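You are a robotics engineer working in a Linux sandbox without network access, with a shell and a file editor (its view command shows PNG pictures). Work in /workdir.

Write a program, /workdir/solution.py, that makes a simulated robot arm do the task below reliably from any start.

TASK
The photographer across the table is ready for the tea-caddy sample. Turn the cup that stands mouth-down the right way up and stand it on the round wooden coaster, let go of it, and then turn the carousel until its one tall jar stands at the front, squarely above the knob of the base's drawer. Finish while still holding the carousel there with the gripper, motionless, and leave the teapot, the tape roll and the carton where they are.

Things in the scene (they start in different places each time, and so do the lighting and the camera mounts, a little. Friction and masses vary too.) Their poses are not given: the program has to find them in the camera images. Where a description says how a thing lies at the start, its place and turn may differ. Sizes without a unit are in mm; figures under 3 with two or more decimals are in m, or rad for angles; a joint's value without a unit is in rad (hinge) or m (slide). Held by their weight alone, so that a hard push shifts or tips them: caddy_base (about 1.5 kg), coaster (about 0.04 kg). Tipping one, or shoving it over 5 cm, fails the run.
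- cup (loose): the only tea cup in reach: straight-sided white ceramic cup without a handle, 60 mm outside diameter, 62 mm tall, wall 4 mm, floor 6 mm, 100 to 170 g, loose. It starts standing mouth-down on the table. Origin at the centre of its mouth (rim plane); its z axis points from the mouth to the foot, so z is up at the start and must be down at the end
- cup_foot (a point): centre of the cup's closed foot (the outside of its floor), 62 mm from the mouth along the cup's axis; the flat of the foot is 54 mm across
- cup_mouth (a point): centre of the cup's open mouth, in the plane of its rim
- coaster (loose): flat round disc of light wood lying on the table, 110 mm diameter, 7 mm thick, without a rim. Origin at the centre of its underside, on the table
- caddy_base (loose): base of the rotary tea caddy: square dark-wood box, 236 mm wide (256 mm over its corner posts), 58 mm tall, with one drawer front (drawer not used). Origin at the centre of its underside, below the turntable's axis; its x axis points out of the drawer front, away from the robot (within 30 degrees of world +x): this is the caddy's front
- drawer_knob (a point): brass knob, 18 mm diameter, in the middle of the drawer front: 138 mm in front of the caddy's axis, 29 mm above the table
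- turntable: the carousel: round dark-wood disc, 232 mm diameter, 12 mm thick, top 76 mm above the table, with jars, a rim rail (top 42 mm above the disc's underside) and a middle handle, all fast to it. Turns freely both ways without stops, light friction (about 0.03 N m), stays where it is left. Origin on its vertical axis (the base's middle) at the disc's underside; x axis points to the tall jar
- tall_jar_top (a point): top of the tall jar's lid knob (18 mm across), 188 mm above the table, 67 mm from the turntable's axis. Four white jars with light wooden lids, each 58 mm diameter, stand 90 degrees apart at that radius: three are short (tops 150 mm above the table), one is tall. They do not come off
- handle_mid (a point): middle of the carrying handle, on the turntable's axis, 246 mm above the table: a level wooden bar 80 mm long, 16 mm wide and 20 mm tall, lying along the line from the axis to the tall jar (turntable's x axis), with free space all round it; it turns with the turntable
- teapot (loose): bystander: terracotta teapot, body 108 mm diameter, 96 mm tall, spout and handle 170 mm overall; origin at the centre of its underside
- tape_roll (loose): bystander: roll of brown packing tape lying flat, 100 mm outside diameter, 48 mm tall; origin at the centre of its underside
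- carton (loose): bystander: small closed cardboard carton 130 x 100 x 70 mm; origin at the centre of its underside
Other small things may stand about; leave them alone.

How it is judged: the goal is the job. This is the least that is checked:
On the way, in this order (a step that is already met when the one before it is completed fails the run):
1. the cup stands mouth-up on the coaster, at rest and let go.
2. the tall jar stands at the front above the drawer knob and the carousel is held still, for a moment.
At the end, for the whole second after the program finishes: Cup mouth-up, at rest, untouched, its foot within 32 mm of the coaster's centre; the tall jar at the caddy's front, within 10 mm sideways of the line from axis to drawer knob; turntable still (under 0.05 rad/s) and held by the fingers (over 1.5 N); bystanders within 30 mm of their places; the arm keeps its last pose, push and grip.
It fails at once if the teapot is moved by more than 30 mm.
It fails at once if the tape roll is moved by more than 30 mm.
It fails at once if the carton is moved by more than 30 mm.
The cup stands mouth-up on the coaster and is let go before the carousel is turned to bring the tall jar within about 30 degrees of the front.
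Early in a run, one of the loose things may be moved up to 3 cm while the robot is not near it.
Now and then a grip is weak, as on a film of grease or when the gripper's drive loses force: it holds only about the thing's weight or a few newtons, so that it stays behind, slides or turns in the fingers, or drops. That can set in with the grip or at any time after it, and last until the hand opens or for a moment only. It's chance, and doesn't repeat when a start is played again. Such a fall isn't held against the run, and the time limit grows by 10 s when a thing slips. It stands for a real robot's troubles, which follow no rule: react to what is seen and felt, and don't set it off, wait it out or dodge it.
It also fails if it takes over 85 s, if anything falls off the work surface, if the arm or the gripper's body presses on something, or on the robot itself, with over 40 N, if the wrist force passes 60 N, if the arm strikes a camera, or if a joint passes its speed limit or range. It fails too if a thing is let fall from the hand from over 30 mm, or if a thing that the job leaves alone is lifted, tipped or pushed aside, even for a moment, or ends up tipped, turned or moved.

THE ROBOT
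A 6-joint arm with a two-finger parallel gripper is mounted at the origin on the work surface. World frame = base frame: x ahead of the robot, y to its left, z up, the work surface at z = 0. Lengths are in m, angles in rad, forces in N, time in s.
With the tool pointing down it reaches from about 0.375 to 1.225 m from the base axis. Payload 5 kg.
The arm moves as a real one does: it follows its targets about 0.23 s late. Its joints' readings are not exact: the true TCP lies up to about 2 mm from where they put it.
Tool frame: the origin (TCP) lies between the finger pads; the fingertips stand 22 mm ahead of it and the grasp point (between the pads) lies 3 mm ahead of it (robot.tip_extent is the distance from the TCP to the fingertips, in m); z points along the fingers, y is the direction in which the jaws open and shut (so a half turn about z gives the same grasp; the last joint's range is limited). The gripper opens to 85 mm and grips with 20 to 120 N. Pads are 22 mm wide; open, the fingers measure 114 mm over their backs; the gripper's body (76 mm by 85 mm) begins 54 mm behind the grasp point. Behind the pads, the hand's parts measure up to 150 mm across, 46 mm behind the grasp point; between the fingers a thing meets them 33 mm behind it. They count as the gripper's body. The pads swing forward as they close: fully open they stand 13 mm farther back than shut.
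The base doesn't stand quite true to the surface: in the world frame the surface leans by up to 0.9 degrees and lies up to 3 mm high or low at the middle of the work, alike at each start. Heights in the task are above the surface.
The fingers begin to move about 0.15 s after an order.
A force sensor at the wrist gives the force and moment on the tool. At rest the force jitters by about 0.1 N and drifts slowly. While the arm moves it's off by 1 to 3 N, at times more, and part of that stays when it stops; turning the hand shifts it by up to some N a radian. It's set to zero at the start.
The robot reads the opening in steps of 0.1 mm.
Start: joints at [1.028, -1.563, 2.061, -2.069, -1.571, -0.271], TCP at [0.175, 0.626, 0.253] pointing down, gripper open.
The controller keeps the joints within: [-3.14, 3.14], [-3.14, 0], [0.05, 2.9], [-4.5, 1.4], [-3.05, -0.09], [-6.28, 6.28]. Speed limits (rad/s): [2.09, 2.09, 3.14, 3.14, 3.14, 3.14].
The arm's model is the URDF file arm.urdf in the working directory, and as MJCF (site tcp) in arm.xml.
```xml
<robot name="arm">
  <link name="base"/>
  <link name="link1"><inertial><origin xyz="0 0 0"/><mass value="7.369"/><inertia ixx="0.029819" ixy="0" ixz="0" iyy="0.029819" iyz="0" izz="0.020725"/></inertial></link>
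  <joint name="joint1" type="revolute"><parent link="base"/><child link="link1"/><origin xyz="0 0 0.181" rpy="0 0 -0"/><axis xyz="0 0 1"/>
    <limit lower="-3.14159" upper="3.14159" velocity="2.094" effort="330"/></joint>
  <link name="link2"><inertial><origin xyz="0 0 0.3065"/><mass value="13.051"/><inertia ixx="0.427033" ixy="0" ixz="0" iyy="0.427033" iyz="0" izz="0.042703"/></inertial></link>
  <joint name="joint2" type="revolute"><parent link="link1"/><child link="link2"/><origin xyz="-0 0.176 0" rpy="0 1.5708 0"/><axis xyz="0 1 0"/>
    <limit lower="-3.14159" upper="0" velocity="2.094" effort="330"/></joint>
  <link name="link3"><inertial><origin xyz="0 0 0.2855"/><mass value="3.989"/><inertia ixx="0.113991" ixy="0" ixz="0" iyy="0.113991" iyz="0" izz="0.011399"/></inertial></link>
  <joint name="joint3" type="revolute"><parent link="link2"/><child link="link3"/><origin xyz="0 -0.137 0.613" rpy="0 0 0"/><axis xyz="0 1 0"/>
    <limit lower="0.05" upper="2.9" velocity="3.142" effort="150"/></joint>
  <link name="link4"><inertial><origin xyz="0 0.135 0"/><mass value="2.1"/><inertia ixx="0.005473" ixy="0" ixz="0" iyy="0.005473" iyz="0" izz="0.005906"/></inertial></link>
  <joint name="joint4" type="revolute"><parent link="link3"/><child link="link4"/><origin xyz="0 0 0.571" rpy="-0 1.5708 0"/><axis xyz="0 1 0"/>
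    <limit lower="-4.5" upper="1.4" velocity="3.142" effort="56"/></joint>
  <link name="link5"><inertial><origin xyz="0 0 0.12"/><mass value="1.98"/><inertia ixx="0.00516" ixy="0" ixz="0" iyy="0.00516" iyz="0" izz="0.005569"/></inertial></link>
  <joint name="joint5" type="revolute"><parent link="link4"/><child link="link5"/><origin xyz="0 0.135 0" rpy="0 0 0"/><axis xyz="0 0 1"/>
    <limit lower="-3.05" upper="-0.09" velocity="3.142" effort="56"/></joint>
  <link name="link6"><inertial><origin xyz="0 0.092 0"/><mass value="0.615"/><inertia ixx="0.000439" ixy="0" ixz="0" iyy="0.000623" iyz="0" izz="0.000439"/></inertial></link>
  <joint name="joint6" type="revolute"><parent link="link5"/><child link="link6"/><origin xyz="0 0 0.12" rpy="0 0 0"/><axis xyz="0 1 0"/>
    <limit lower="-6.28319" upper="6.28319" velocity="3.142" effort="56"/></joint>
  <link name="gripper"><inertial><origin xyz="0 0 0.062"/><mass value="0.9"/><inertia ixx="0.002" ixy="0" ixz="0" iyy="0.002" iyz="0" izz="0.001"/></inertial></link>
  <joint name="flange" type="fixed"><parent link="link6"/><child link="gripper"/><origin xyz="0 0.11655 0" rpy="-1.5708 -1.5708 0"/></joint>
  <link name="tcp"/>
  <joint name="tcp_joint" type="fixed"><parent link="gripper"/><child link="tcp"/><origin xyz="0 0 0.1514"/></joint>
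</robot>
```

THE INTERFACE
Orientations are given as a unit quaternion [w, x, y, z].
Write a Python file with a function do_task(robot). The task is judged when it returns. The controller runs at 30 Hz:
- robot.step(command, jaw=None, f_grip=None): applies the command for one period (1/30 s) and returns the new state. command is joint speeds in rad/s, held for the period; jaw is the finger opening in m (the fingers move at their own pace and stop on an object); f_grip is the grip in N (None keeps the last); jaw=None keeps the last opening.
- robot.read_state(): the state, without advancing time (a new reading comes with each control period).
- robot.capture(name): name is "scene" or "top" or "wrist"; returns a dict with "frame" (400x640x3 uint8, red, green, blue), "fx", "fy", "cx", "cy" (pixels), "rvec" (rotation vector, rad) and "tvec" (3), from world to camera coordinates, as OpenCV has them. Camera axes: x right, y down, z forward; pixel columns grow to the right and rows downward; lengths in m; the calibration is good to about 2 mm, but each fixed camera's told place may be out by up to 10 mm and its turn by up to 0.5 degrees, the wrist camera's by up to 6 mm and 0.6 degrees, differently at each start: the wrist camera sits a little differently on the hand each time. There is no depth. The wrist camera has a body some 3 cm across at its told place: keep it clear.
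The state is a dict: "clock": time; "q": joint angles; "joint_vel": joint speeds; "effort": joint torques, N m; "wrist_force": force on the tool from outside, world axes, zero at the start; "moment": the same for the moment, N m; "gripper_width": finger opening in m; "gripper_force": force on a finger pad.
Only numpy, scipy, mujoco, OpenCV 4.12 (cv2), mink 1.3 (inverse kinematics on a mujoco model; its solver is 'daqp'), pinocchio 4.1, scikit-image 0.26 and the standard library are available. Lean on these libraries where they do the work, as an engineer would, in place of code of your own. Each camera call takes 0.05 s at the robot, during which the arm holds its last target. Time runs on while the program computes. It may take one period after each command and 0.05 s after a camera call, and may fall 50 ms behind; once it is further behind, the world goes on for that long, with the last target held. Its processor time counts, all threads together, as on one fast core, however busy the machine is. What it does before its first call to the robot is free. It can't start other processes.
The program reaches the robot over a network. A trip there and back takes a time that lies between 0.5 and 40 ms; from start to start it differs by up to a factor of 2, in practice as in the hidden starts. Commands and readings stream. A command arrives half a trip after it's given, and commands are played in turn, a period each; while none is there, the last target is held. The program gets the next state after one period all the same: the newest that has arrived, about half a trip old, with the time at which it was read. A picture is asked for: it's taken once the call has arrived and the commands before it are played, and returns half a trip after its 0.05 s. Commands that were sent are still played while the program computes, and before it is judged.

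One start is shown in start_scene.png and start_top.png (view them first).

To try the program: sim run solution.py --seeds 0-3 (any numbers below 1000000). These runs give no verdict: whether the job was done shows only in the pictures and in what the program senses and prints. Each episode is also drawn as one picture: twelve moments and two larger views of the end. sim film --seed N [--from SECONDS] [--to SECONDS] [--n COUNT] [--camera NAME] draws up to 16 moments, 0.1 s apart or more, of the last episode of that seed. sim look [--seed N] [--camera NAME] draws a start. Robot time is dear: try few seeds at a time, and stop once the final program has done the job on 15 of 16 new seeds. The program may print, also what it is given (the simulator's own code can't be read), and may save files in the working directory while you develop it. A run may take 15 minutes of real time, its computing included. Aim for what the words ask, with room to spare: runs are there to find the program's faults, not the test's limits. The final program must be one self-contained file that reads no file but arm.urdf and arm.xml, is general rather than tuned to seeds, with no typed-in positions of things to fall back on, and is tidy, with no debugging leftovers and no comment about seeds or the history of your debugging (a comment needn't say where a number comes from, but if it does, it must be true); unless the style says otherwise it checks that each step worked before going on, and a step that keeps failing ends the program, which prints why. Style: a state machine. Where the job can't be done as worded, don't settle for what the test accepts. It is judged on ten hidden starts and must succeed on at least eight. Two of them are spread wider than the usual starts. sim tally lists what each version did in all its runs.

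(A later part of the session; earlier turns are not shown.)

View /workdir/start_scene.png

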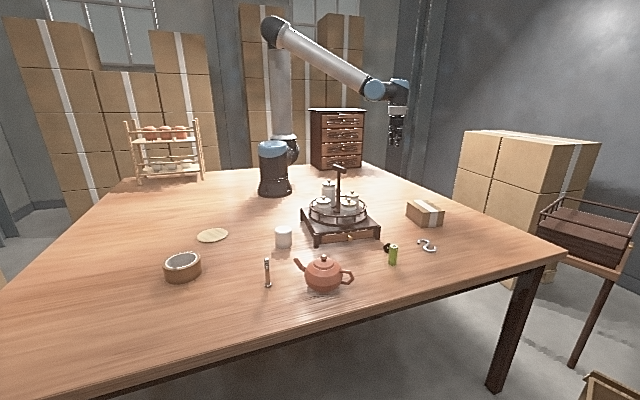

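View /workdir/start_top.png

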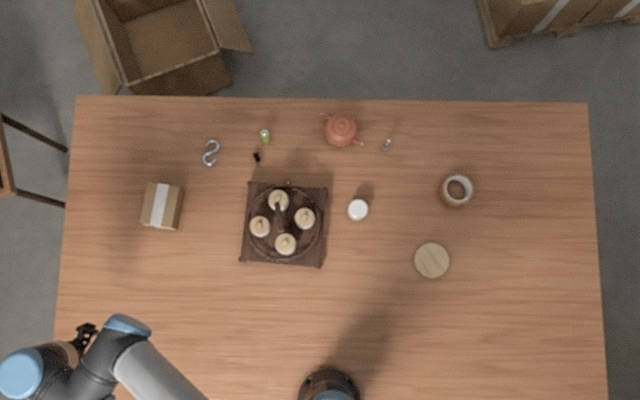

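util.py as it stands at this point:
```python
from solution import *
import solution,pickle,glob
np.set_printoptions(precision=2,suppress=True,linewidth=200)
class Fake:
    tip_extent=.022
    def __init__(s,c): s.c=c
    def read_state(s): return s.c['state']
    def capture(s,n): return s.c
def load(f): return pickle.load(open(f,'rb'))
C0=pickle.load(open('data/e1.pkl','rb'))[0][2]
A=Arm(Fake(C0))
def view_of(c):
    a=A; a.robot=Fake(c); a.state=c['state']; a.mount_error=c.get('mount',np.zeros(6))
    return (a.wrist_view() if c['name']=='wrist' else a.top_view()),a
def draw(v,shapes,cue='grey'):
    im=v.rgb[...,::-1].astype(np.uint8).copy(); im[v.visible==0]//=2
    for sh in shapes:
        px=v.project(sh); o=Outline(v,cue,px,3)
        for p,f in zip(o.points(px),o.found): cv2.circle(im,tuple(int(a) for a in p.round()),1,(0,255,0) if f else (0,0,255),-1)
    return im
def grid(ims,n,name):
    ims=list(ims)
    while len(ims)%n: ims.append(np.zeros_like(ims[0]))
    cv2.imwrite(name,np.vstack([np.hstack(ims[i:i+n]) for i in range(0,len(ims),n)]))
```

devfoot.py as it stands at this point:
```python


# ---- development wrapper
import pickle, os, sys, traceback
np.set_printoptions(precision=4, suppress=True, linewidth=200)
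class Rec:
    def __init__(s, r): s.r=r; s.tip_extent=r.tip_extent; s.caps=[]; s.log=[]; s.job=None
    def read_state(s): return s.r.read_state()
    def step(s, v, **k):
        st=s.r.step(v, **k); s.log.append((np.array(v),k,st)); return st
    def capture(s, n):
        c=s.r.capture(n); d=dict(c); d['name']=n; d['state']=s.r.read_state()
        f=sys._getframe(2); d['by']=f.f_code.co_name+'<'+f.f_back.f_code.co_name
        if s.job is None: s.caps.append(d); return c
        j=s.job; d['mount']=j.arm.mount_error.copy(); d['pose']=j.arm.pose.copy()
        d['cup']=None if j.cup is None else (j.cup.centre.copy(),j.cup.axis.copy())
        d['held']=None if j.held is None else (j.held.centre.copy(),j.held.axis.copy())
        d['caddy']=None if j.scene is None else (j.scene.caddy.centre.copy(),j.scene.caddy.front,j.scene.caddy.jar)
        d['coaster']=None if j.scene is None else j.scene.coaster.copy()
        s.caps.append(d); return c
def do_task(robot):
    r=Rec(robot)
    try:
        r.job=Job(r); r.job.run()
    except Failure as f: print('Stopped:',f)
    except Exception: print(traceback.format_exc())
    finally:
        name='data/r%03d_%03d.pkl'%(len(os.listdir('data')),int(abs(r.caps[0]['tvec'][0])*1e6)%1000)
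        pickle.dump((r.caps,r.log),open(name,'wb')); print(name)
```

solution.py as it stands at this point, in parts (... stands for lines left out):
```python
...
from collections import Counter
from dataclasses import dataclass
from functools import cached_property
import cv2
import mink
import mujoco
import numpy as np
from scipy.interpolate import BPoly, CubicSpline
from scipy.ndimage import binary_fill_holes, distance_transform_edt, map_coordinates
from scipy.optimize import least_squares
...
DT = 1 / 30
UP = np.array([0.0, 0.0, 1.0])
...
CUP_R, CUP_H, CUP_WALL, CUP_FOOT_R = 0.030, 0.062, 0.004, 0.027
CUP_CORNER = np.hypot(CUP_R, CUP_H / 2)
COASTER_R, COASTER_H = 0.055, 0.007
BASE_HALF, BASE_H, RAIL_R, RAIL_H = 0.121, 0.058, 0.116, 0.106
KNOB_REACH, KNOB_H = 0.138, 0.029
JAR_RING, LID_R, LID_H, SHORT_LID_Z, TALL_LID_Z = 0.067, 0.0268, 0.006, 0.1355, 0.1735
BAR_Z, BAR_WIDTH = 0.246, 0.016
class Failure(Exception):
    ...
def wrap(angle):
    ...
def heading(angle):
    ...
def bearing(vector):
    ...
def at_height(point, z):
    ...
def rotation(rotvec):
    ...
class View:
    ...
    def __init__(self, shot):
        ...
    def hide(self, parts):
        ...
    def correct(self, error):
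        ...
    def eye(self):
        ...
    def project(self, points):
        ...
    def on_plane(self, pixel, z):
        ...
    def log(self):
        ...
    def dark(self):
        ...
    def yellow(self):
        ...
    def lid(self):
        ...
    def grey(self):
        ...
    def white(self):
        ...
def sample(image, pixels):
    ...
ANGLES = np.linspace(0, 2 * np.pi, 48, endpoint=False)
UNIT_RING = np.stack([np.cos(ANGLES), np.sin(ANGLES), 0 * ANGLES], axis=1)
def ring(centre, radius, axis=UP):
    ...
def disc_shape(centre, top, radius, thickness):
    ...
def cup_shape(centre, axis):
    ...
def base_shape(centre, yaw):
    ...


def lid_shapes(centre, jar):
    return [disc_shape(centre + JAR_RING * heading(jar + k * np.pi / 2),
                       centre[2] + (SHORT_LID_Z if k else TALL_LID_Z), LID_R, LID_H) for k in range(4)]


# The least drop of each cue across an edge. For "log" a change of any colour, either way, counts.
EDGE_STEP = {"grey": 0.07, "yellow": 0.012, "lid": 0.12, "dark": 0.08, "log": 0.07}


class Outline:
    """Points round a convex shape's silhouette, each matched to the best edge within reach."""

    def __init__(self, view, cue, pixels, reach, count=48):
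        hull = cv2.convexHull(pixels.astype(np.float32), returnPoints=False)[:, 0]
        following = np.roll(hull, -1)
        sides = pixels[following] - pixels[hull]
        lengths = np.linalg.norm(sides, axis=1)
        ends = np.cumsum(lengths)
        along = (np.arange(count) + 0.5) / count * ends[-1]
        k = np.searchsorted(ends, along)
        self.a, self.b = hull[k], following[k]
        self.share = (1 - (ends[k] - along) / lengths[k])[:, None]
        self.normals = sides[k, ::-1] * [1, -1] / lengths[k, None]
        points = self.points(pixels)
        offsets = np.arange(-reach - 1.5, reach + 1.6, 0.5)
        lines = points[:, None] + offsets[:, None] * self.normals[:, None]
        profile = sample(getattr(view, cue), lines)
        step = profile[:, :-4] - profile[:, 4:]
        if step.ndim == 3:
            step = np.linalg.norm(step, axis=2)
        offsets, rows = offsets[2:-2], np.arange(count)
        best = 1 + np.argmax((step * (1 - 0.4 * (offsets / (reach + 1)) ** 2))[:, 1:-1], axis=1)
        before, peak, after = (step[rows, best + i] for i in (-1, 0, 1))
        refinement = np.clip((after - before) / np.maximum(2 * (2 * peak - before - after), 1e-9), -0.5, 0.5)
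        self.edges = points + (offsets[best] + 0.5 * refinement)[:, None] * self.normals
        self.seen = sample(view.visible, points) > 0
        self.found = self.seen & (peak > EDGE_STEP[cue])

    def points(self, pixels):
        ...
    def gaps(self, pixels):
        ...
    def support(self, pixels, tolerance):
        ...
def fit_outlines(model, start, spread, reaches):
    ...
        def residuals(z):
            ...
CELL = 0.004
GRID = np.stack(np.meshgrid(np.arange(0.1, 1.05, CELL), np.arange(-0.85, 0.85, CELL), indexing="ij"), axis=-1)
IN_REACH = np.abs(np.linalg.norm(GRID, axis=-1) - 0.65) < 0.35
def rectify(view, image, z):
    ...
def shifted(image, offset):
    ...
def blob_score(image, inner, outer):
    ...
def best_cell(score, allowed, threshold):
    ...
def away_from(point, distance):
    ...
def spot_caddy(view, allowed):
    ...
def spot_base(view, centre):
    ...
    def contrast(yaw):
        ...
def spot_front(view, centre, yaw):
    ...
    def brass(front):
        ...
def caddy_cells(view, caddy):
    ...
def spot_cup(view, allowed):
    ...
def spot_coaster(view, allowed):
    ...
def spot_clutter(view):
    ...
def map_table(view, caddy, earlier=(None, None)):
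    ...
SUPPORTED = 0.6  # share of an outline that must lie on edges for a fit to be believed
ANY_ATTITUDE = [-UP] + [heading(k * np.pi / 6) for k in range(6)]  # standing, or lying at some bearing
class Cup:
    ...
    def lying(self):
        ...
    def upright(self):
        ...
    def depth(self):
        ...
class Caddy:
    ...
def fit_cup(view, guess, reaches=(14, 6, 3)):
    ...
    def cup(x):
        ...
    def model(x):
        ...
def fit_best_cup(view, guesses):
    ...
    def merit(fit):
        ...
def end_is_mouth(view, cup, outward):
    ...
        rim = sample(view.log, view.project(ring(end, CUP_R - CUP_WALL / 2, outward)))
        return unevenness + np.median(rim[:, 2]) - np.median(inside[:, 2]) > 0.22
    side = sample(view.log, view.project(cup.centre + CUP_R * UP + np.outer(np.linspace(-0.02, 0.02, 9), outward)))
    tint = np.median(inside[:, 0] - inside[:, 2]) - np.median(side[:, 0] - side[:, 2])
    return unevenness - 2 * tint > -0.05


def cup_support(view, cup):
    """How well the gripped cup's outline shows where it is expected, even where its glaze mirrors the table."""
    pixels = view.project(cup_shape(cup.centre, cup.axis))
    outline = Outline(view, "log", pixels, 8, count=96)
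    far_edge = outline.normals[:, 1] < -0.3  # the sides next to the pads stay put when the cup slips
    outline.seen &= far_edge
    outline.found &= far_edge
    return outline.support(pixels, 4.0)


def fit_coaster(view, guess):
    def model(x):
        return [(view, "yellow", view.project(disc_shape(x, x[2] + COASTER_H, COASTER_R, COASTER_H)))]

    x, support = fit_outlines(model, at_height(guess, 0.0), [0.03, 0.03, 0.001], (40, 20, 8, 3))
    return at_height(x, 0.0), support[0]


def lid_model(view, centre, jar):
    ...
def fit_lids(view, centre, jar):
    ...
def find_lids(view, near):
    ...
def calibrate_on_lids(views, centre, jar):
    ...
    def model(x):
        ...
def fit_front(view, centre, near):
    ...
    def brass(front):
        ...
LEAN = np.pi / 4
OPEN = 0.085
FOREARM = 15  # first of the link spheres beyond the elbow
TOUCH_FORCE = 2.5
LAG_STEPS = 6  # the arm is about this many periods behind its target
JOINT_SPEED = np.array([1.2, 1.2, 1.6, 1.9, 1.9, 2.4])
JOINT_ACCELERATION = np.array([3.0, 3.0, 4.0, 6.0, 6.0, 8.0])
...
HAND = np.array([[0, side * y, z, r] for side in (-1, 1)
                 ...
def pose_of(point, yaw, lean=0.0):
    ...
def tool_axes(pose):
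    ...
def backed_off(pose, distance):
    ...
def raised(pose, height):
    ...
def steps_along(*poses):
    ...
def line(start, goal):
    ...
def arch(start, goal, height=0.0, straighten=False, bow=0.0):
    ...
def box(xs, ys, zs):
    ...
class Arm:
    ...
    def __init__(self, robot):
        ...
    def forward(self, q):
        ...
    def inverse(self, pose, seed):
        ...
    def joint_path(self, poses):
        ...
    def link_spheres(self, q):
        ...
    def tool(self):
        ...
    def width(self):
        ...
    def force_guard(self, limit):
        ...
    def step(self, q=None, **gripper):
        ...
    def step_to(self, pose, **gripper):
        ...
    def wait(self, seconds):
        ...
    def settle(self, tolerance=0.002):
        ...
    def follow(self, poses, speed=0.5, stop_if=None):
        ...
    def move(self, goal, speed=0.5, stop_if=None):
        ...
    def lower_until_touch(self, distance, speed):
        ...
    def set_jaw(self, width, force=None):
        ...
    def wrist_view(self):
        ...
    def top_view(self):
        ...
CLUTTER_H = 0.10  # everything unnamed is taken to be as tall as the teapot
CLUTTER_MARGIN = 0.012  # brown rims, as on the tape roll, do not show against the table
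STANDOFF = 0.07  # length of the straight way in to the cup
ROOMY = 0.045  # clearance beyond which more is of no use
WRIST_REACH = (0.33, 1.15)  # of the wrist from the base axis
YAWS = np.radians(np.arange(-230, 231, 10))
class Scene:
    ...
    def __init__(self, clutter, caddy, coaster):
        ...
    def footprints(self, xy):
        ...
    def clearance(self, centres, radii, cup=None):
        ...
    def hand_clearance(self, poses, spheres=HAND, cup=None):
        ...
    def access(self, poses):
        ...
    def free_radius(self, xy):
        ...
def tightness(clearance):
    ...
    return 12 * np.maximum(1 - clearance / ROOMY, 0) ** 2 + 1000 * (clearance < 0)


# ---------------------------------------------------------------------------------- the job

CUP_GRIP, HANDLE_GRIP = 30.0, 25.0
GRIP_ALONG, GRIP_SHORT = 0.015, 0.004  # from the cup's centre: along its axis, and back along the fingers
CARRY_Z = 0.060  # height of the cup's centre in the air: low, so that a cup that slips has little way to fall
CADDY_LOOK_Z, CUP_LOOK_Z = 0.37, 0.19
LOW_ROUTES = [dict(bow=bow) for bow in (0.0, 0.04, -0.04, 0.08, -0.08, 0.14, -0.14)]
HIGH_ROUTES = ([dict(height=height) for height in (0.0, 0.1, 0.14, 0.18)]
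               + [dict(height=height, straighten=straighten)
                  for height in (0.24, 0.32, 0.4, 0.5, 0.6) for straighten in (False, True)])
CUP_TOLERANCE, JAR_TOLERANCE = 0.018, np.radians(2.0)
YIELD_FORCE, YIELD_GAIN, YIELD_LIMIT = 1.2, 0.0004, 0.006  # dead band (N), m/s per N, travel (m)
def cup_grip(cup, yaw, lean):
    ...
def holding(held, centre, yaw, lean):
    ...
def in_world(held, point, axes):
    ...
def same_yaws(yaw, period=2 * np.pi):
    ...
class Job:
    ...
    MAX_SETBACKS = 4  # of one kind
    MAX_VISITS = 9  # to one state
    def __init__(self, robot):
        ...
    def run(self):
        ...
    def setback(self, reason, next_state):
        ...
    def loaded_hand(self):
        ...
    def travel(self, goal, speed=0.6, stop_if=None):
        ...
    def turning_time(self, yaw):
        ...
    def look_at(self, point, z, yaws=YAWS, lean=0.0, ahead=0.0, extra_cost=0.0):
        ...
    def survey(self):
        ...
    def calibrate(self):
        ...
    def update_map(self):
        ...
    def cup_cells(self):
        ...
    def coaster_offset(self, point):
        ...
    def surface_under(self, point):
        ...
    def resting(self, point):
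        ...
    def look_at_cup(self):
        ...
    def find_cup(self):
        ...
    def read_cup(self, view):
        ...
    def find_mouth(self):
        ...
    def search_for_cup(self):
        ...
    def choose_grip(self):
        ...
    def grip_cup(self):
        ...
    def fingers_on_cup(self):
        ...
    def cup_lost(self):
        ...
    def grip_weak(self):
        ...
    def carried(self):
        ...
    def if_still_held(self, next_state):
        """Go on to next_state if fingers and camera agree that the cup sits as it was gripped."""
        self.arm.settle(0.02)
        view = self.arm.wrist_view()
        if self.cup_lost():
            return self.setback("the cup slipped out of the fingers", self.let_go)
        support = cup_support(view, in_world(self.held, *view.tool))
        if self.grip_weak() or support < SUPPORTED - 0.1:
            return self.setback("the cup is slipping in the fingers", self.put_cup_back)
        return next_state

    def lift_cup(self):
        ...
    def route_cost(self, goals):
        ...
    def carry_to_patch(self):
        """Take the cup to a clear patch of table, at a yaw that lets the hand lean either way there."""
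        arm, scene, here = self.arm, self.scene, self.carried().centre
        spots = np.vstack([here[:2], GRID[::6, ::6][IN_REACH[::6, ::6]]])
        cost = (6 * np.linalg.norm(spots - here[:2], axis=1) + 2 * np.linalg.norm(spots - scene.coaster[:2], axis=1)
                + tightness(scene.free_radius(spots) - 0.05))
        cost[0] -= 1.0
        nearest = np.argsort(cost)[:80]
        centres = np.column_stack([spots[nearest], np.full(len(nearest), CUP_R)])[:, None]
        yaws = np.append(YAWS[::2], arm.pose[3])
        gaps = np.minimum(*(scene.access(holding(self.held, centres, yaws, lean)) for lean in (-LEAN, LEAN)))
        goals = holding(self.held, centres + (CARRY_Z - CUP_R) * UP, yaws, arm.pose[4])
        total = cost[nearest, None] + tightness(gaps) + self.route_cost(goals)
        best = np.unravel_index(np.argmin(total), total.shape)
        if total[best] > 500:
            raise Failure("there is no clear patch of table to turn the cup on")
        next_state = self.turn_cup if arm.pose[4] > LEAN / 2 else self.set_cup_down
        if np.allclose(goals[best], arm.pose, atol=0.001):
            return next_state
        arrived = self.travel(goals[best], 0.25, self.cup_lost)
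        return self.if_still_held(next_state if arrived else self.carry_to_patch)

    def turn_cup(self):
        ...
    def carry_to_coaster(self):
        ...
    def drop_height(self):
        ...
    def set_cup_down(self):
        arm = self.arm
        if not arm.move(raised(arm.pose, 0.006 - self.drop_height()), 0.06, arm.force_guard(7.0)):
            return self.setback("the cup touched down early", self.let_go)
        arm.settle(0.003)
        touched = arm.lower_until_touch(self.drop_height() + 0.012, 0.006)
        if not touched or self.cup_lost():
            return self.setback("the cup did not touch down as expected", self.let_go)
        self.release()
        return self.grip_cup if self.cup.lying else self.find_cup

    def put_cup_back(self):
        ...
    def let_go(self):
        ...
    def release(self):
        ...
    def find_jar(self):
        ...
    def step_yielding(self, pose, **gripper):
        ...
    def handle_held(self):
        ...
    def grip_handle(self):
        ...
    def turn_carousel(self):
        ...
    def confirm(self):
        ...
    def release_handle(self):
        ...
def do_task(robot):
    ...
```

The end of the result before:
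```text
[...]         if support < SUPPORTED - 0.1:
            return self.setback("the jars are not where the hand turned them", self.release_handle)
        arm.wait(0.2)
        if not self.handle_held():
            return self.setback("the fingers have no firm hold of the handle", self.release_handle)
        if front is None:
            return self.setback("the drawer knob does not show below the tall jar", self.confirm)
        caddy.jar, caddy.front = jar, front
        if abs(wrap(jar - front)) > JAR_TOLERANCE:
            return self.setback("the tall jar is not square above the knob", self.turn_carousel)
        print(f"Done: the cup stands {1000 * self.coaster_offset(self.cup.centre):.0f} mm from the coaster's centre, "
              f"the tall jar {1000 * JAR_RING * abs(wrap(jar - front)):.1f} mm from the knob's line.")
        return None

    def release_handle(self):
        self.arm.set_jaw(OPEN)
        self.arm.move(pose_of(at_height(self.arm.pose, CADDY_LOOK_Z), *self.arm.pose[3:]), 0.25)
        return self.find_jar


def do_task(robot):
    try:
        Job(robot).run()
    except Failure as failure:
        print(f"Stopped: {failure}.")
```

```bash
cd /workdir; python - <<'E'
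def rep(a,b):
    global s
    assert a in s, a
    s=s.replace(a,b)
s=open('solution.py').read()
rep('''"the cup touched down early", self.let_go''','''"the cup touched down early", self.put_cup_back''')
rep('''        if self.cup_lost():
            return self.setback("the cup slipped out''','''        if self.arm.width < CUP_R:
            return self.setback("the cup slipped out''')
rep("CARRY_Z = 0.060","CARRY_Z = 0.058")
rep("        cost[0] -= 1.0\n","        cost[0] -= 1.0  # staying put saves a move\n")
open('solution.py','w').write(s)
s=open('devfoot.py').read()
rep('''        st=s.r.step(v, **k)''','''        k=inject(s,k); st=s.r.step(v, **k)''')
rep('''class Rec:''','''FAULT=None
LOG={}
def inject(s,k):
    if not FAULT or s.job is None: return k
    name,nth,delay,jaw,length=FAULT
    if s.t0 is None and len(LOG.get(name,[]))>=nth: s.t0=len(s.log)+int(delay*30)
    if s.t0 is not None:
        if 'jaw' in k and len(s.log)>=s.t0: s.t0=-999
        if len(s.log)==s.t0: print('   INJECT'); return dict(jaw=jaw)
        if len(s.log)==s.t0+length: return dict(jaw=0.0)
    return k
def note(name,f,show):
    def g(*a,**k):
        r=f(*a,**k); LOG.setdefault(name,[]).append(show(r,*a)); return r
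    g.__name__=name; return g
def mark(name):
    f=getattr(Job,name)
    def g(self): LOG.setdefault(name,[]).append(0); return f(self)
    g.__name__=name; setattr(Job,name,g)
for n in ('turn_cup','carry_to_coaster','lift_cup'): mark(n)
cup_support=note('held',cup_support,lambda r,*a:r)
fit_best_cup=note('best',fit_best_cup,lambda r,*a:r[1])
calibrate_on_lids=note('cal',calibrate_on_lids,lambda r,*a:np.r_[r[0][2],r[3]]*1e3)
Job.release=note('rel',Job.release,lambda r,*a:0)
_l=Arm.lower_until_touch
def _low(self,d,v):
    z=self.pose[2]; r=_l(self,d,v); LOG.setdefault('touch',[]).append((6-(z-self.pose[2])*1e3) if r else np.nan); return r
Arm.lower_until_touch=_low
class Rec:
    t0=None''')
rep('''print(name)''','''print(name,*[f"{k} {np.round(np.array(LOG.get(k,[]),float),2)}" for k in ('held','best','touch','cal')])''')
open('devfoot.py','w').write(s)
E
cat > build.sh <<'E'
cat solution.py devfoot.py > dev.py
(cat dev.py; echo "FAULT=('turn_cup',1,0.8,0.066,8)") > devA.py
(cat dev.py; echo "FAULT=('turn_cup',2,0.7,0.066,8)") > devB.py
(cat dev.py; echo "FAULT=('carry_to_coaster',1,0.65,0.066,8)") > devC.py
(cat dev.py; echo "FAULT=('lift_cup',2,0.45,0.063,5)") > devD.py
E
sh build.sh
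cat > brief.py <<'E'
import sys,re
t=sys.stdin.read()
t=re.sub(r'\n +(\d+\.\d) s  (\w+)',lambda m:' %s@%d'%(m[2],float(m[1])),t)
print(re.sub(r'.*drawn, picture.*\n','',t).replace('(forces smoothed over 0.04 s; joint_speed as a share of its limit)',''))
E
i=7; for f in A B C D; do sim run dev$f.py --seeds $i | tee -a all.txt | python brief.py; i=$((i+1)); done; ls -t pics | head -4
```

```text
seed 7: ran (49.09 s, 1.27 s of it while the program computed)
  peaks : {'wrist_N': 7.9, 'joint_speed': 0.7}
  printed: survey@0 calibrate@0
             the pictures of the jars disagree calibrate@6 update_map@11 grip_cup@14 lift_cup@17 carry_to_patch@18 turn_cup@18
       INJECT
             the cup is slipping in the fingers put_cup_back@20 let_go@20 find_cup@21 find_mouth@22 grip_cup@24 lift_cup@27 carry_to_patch@28 turn_cup@28 carry_to_coaster@30 set_cup_down@31 find_cup@33 find_jar@35 grip_handle@38 turn_carousel@42 confirm@46
    Done: the cup stands 10 mm from the coaster's centre, the tall jar 0.4 mm from the knob's line.
    data/r016_709.pkl held [1.   0.24 0.88 0.68 0.6 ] best [0.96 0.94 0.88] touch [5.03 3.4 ] cal [[  0.06 -12.83   4.76   1.22  -2.42  -2.54   0.12]
     [  0.04  -2.24   0.97   0.04  -1.91  -0.44   0.13]]
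1 run

seed 8: ran (70.0 s, 1.26 s of it while the program computed)
  peaks : {'wrist_N': 23.9, 'joint_speed': 0.69}
  printed: survey@0 calibrate@0 update_map@6 grip_cup@10 lift_cup@13 carry_to_patch@14 turn_cup@15
             the cup is slipping in the fingers put_cup_back@17 let_go@20 find_cup@21 find_mouth@23 grip_cup@24 lift_cup@28 carry_to_patch@28 turn_cup@28
       INJECT
             the cup is slipping in the fingers put_cup_back@30 let_go@31 find_cup@32 find_mouth@33 grip_cup@35 lift_cup@39 carry_to_patch@40 turn_cup@41
             the cup is slipping in the fingers put_cup_back@43 let_go@46 find_cup@47 grip_cup@48 lift_cup@51 carry_to_coaster@52 set_cup_down@53 find_cup@56 find_jar@57 grip_handle@60 turn_carousel@64 confirm@67
    Done: the cup stands 1 mm from the coaster's centre, the tall jar 0.3 mm from the knob's line.
    data/r017_701.pkl held [1.   0.71 0.41 1.   0.17 0.96 1.   0.48 1.   0.93] best [0.9  0.96 0.98 0.94 0.96] touch [-22.45  -3.15 -19.8   -1.65] cal [[ 0.16 -2.59  2.6  -0.15  0.73  2.17  1.05]]
1 run

seed 9: ran (55.29 s, 1.03 s of it while the program computed)
  peaks : {'wrist_N': 13.23, 'joint_speed': 0.75}
  printed: survey@0 calibrate@0 update_map@7 grip_cup@9 lift_cup@14 carry_to_patch@14 turn_cup@16 set_cup_down@17 grip_cup@20 lift_cup@24 carry_to_patch@25 turn_cup@25 carry_to_coaster@26
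       INJECT
             the cup is slipping in the fingers put_cup_back@28 let_go@28 find_cup@29 grip_cup@31 lift_cup@33 carry_to_coaster@34 set_cup_down@35 find_cup@38 find_jar@39 grip_handle@44 turn_carousel@48 confirm@52
    Done: the cup stands 2 mm from the coaster's centre, the tall jar 0.5 mm from the knob's line.
    data/r018_706.pkl held [1.   1.   0.87 0.92 0.56 0.12 1.   0.97] best [0.94 1.   1.  ] touch [1.46 6.17 1.08] cal [[ 0.23  2.21  0.06 -1.53  1.9  -0.67 -0.11]]
1 run

seed 10: ran (69.28 s, 1.33 s of it while the program computed)
  peaks : {'wrist_N': 17.46, 'joint_speed': 0.76}
  printed: survey@0 calibrate@0
             the pictures of the jars disagree calibrate@7 update_map@12 grip_cup@14 lift_cup@18 carry_to_patch@18 turn_cup@19 set_cup_down@21 grip_cup@24 lift_cup@28
       INJECT carry_to_patch@29
             the cup is slipping in the fingers put_cup_back@29 let_go@30 find_cup@31 find_mouth@32 grip_cup@35 lift_cup@40 carry_to_patch@40 turn_cup@40 carry_to_coaster@42 set_cup_down@44 find_cup@48 find_jar@49 grip_handle@56 turn_carousel@61 confirm@66
    Done: the cup stands 1 mm from the coaster's centre, the tall jar 0.7 mm from the knob's line.
    data/r019_715.pkl held [1.   1.   0.55 1.   0.39 1.   0.88 1.  ] best [0.94 1.   1.  ] touch [ 0.28  6.05 -2.84] cal [[-0.41  1.18  7.28  5.21 -0.74 -0.53  0.14]
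     [-0.37 -4.83  2.91  3.44  0.11 -2.84 -0.34]]
1 run

film_26_10.png
film_25_9.png
film_24_8.png
film_23_7.png
```

```bash
cd /workdir; cat > t13.py <<'E'
from util import *
import sys
ims=[]
for f in sys.argv[1:]:
    for c in load(f)[0]:
        if c['by'].startswith('if_still'):
            v,a=view_of(c); w=in_world(Cup(*c['held']),*v.tool); px=v.project(cup_shape(w.centre,w.axis)); o=Outline(v,'log',px,8,96)
            im=c['frame'][...,::-1].copy(); t=(o.normals[:,1]<-.3)&o.seen
            for p in o.points(px)[t]: im[int(round(p[1])),int(round(p[0]))]=(0,255,0)
            for p in o.edges[t&o.found]: im[int(round(p[1])),int(round(p[0]))]=(0,0,255)
            im=cv2.resize(im[150:370,270:480],None,fx=1.3,fy=1.3,interpolation=cv2.INTER_CUBIC)
            cv2.putText(im,'%s %.1f %s %.2f'%(f[6:9],c['state']['clock'],c['by'][14:22],cup_support(v,w)),(3,15),0,.55,(255,255,0),2); ims.append(im)
grid(ims,7,'m1.png')
E
python t13.py data/r01[6789]*
```

View /workdir/m1.png

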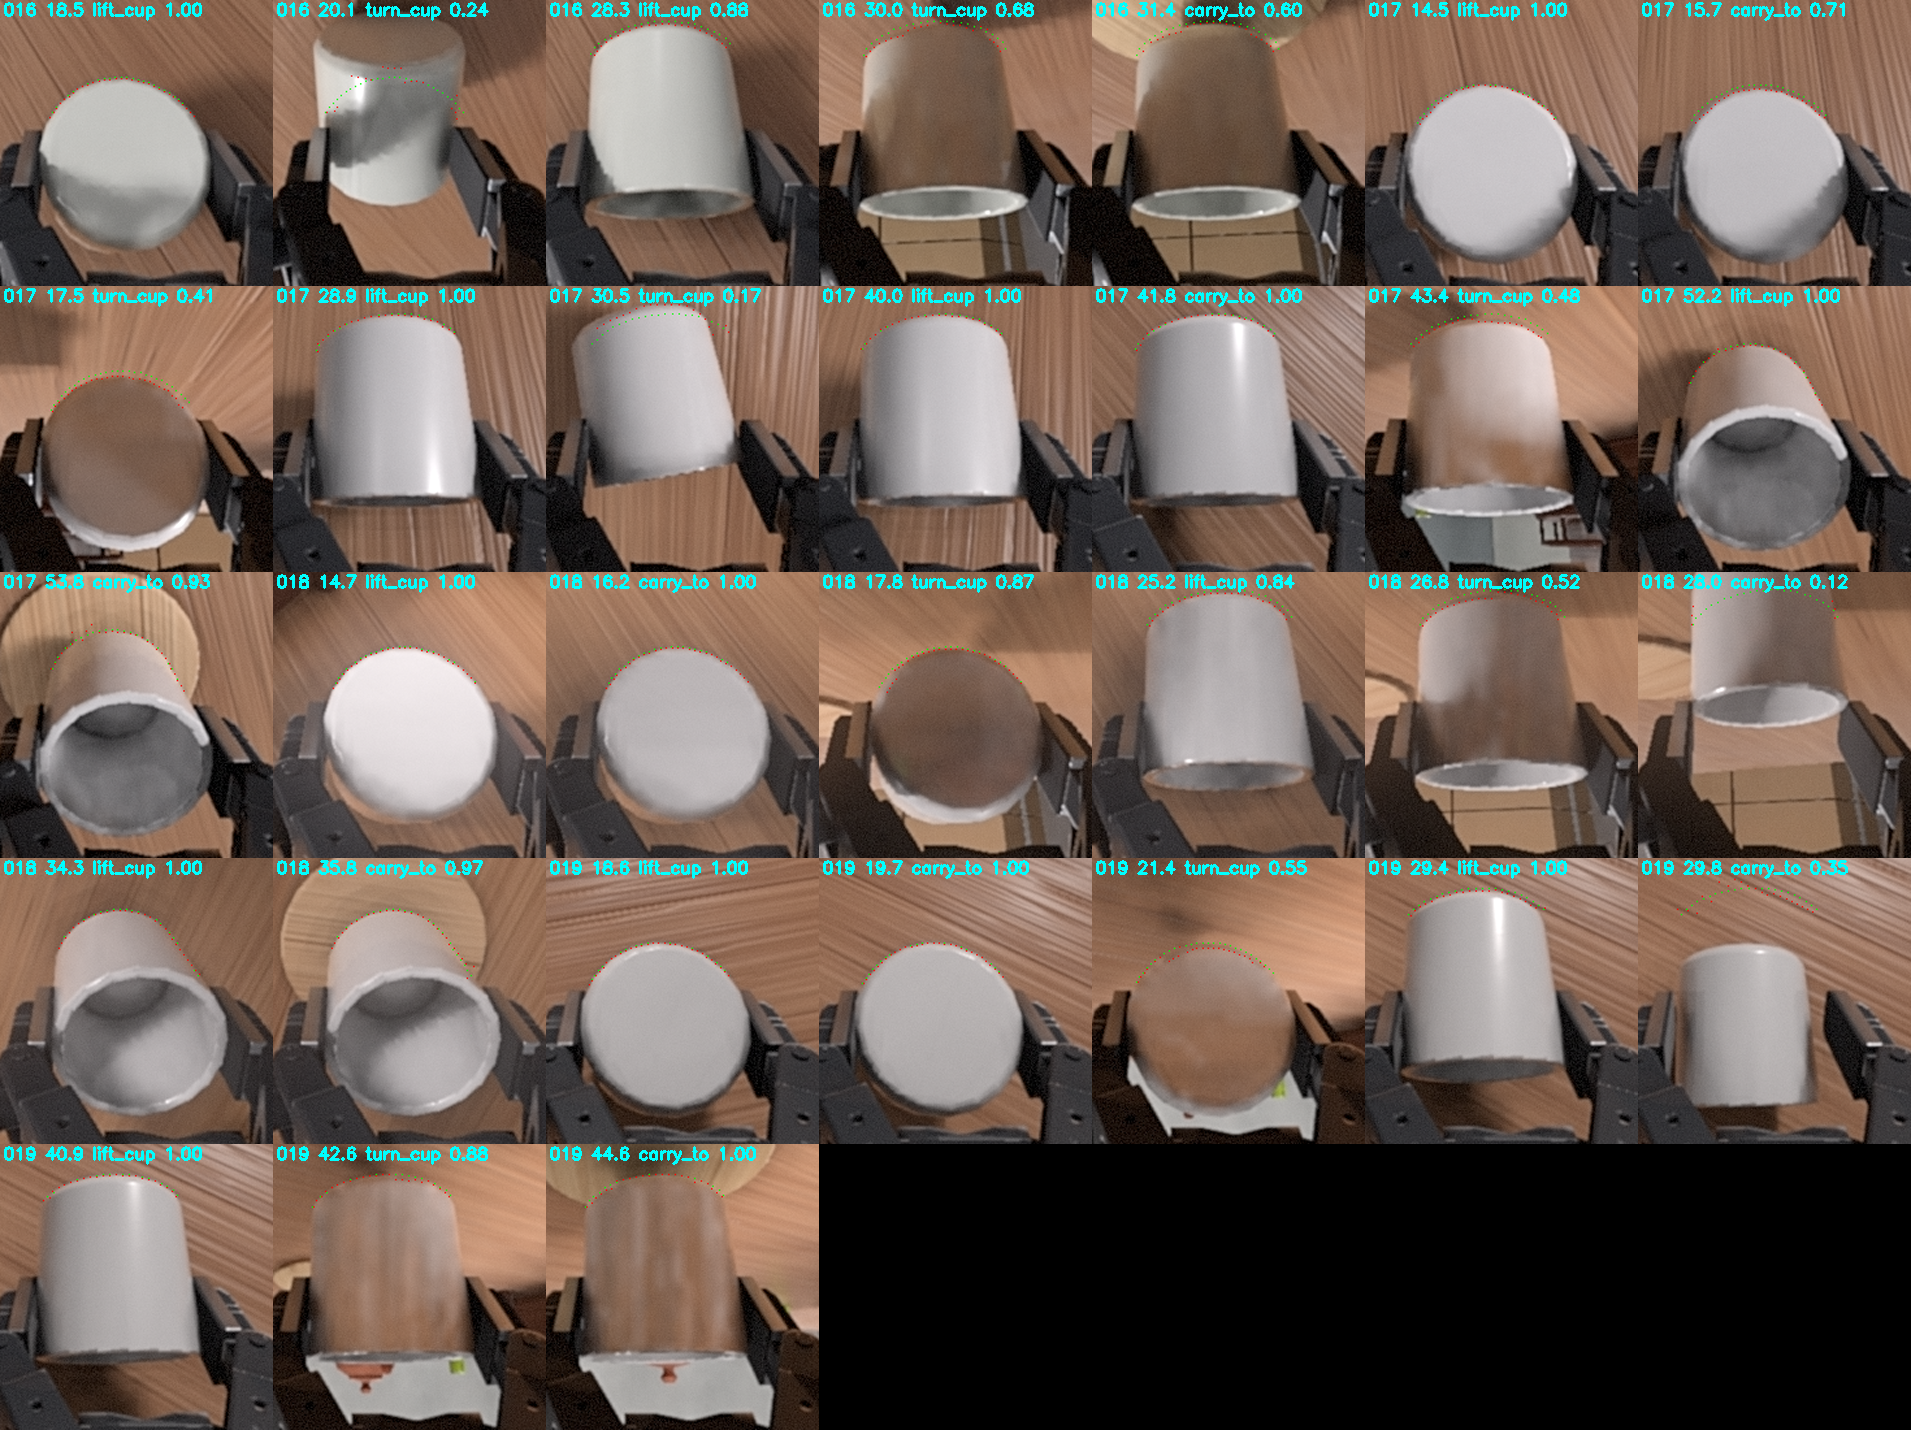

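```bash
cd /workdir; cat > t14.py <<'E'
from util import *
def feat(view,cup):
    px=view.project(cup_shape(cup.centre,cup.axis)); o=Outline(view,'log',px,8,96); t=(o.normals[:,1]<-.3)&o.seen
    off=np.arange(-18,19); pr=sample(view.log,o.points(px)[t][:,None]+off[:,None]*o.normals[t][:,None])
    st=np.linalg.norm(pr[:,:-4]-pr[:,4:],axis=2); st=cv2.dilate(st,np.ones((1,3))); s=np.percentile(st,30,axis=0); off=off[2:-2]
    near=s[(off>=-7)&(off<=5)].max(); return near,near/s.max(),off[s.argmax()]
N=[];Pp=[]
for f in sorted(glob.glob('data/r0*'))[1:]:
    for c in load(f)[0]:
        if c['by'].startswith('if_still'):
            v,a=view_of(c); h=Cup(*c['held']); g=np.array([0,0,GRIP_SHORT]); r=feat(v,in_world(h,*v.tool))
            bad=c['state']['gripper_force']<20 or abs(c['state']['gripper_width']-.06)>.003
            if bad or r[1]<.95 or r[0]<.17: print(f,'%.1f'%c['state']['clock'],'BAD' if bad else '',np.array(r))
            if bad: continue
            N.append(r); row=[]
            for ang,d in [(.3,0),(-.3,0),(.6,0),(-.6,0),(-1.2,0),(0,[.006,0,0]),(0,[-.006,0,0]),(0,[0,0,.01]),(0,[0,0,-.01]),(0,[.007,0,.007]),(0,[-.007,0,-.007]),(0,[-.015,0,-.015])]:
                M=rotation([0,ang,0])
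                try: x=feat(v,in_world(Cup(g+M@(h.centre-g)+d,M@h.axis),*v.tool)); row.append(x[0]>.09 and x[1]>.75)
                except Exception: row.append(False)
            Pp.append(row)
N=np.array(N); print(len(N),np.percentile(N,[0,5,50,95,100],axis=0)); print('missed',np.mean(Pp,0))
E
python t14.py
```

```text
data/r012_705.pkl 18.5  [ 0.12  1.   -4.  ]
data/r015_713.pkl 13.4 BAD [0.79 1.   3.  ]
data/r016_709.pkl 20.1 BAD [ 0.08  0.96 13.  ]
data/r017_701.pkl 30.5  [ 0.29  0.87 10.  ]
data/r018_706.pkl 28.0  [ 0.03  1.   -5.  ]
data/r019_715.pkl 21.4  [ 0.13  1.   -2.  ]
data/r019_715.pkl 29.8 BAD [0.14 1.   3.  ]
data/r019_715.pkl 44.6  [ 0.17  1.   -2.  ]
96 [[ 0.03  0.87 -5.  ]
 [ 0.22  1.   -4.  ]
 [ 0.54  1.   -2.  ]
 [ 0.85  1.   -1.  ]
 [ 0.91  1.   10.  ]]
missed [0.94 0.9  0.35 0.21 0.   0.02 0.1  0.95 0.98 0.04 0.   0.  ]
```

```bash
cd /workdir; python - <<'E'
def rep(a,b):
    global s
    assert a in s, a
    s=s.replace(a,b)
s=open('solution.py').read()
a,b=s.index("def cup_support"),s.index("def fit_coaster")
s=s[:a]+'''def cup_in_place(view, cup):
    """Whether the gripped cup's far edge shows where it is expected.

    Any change of colour counts as an edge, since the glaze mirrors the table when the camera is low.
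    """
    pixels = view.project(cup_shape(cup.centre, cup.axis))
    outline = Outline(view, "grey", pixels, 3, count=96)
    far = outline.normals[:, 1] < -0.3  # the sides next to the pads stay put when the cup slips
    offsets = np.arange(-18, 19)
    profiles = sample(view.log, outline.points(pixels)[far, None] + offsets[:, None] * outline.normals[far, None])
    steps = cv2.dilate(np.linalg.norm(profiles[:, :-4] - profiles[:, 4:], axis=2), np.ones((1, 3)))
    strength = np.percentile(steps, 30, axis=0)
    return strength.max() > 0.07 and -8 <= offsets[2:-2][np.argmax(strength)] <= 4


'''+s[b:]
rep('''# The least drop of each cue across an edge. For "log" a change of any colour, either way, counts.
EDGE_STEP = {"grey": 0.07, "yellow": 0.012, "lid": 0.12, "dark": 0.08, "log": 0.07}''','''EDGE_STEP = {"grey": 0.07, "yellow": 0.012, "lid": 0.12, "dark": 0.08}  # least drop of each cue across an edge''')
rep('''        if step.ndim == 3:
            step = np.linalg.norm(step, axis=2)
''','')
rep('''        support = cup_support(view, in_world(self.held, *view.tool))
        if self.grip_weak() or support < SUPPORTED - 0.1:
''','''        if self.grip_weak() or not cup_in_place(view, in_world(self.held, *view.tool)):
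''')
open('solution.py','w').write(s)
E
sed -i "s/cup_support=note('held',cup_support/cup_in_place=note('held',cup_in_place/" devfoot.py; sh build.sh
python - <<'E'
from util import *
for f in sorted(glob.glob('data/r0*'))[1:]:
    for c in load(f)[0]:
        if c['by'].startswith('if_still'):
            v,a=view_of(c)
            if not cup_in_place(v,in_world(Cup(*c['held']),*v.tool)): print('alarm',f,round(c['state']['clock'],1))
E
sim run dev.py --seeds 100-105 | tee -a all.txt | python brief.py
```

```text
alarm data/r017_701.pkl 30.5
alarm data/r018_706.pkl 28.0
seed 100: ran (43.77 s, 1.04 s of it while the program computed)
  peaks : {'wrist_N': 13.78, 'joint_speed': 0.7}
  printed: survey@0 calibrate@0 update_map@6 grip_cup@9 lift_cup@12 carry_to_patch@13 turn_cup@14 set_cup_down@15 grip_cup@18 lift_cup@22 carry_to_patch@23 turn_cup@23 carry_to_coaster@25 set_cup_down@27 find_cup@30 find_jar@31 grip_handle@34 turn_carousel@38 confirm@41
    Done: the cup stands 2 mm from the coaster's centre, the tall jar 0.2 mm from the knob's line.
    data/r021_703.pkl held [1. 1. 1. 1. 1. 1.] best [0.98 1.  ] touch [-0.06 -1.72] cal [[-0.03 -0.98  3.87  1.51  0.8   0.81  0.63]]
seed 101: ran (46.3 s, 0.98 s of it while the program computed)
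  peaks : {'wrist_N': 14.8, 'joint_speed': 0.74}
  printed: survey@0 calibrate@0 update_map@7 grip_cup@9 lift_cup@12 carry_to_patch@13 turn_cup@14 set_cup_down@15 grip_cup@19 lift_cup@23 carry_to_patch@23 turn_cup@23 carry_to_coaster@25 set_cup_down@27 find_cup@30 find_jar@31 grip_handle@35 turn_carousel@39 confirm@43
    Done: the cup stands 3 mm from the coaster's centre, the tall jar 0.1 mm from the knob's line.
    data/r022_710.pkl held [1. 1. 1. 1. 1. 1.] best [0.98 0.98] touch [-2.53 -1.29] cal [[ 0.26 -1.14  3.04 -0.69 -1.3   1.38  0.73]]
seed 102: ran (48.15 s, 0.94 s of it while the program computed)
  peaks : {'wrist_N': 18.91, 'joint_speed': 0.69}
  printed: survey@0 calibrate@0 update_map@7 grip_cup@9 lift_cup@13 carry_to_patch@14 turn_cup@16 set_cup_down@18 grip_cup@21 lift_cup@25 carry_to_patch@26 turn_cup@26 carry_to_coaster@28 set_cup_down@29 find_cup@33 find_jar@34 grip_handle@37 turn_carousel@41 confirm@45
    Done: the cup stands 3 mm from the coaster's centre, the tall jar 0.4 mm from the knob's line.
    data/r023_704.pkl held [1. 1. 1. 1. 1. 1.] best [0.92 1.  ] touch [-3.88 -2.01] cal [[-0.7  -1.28 -2.66  3.68  1.66  0.68  0.47]]
seed 103: ran (44.38 s, 1.0 s of it while the program computed)
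  peaks : {'wrist_N': 19.41, 'joint_speed': 0.7}
  printed: survey@0 calibrate@0 update_map@7 grip_cup@9 lift_cup@13 carry_to_patch@13 turn_cup@13 set_cup_down@15 grip_cup@18 lift_cup@22 carry_to_patch@23 turn_cup@24 carry_to_coaster@25 set_cup_down@27 find_cup@30 find_jar@32 grip_handle@34 turn_carousel@38 confirm@41
    Done: the cup stands 3 mm from the coaster's centre, the tall jar 0.1 mm from the knob's line.
    data/r020_705.pkl held [1. 1. 1. 1. 1. 1.] best [0.88 0.88] touch [-2.29 -1.67] cal [[-0.    1.45  3.07  1.06 -0.63  1.6   0.72]]
seed 104: ran (11.13 s, 0.53 s of it while the program computed)
  peaks : {'wrist_N': 1.65, 'joint_speed': 0.7}
  printed: survey@0 calibrate@0 update_map@7 grip_cup@9
    Stopped: there is no room for the hand beside the cup
    data/r024_704.pkl held [] best [0.9] touch [] cal [[ 0.29 -2.37  3.19 -0.84  0.95  1.71  1.1 ]]
seed 105: ran (49.88 s, 0.97 s of it while the program computed)
  peaks : {'wrist_N': 12.31, 'joint_speed': 0.75}
  printed: survey@0 calibrate@0 update_map@7 grip_cup@9 lift_cup@13 carry_to_patch@13 turn_cup@14 set_cup_down@16 grip_cup@19 lift_cup@24 carry_to_patch@24 turn_cup@24 carry_to_coaster@26 set_cup_down@28 find_cup@31 find_jar@33 grip_handle@38 turn_carousel@42 confirm@47
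    Done: the cup stands 2 mm from the coaster's centre, the tall jar 0.6 mm from the knob's line.
    data/r025_713.pkl held [1. 1. 1. 1. 1. 1.] best [0.83 0.98] touch [-1.87 -2.52] cal [[ 0.15  3.24 -0.41 -1.16  2.17  0.78  0.17]]
6 run
```

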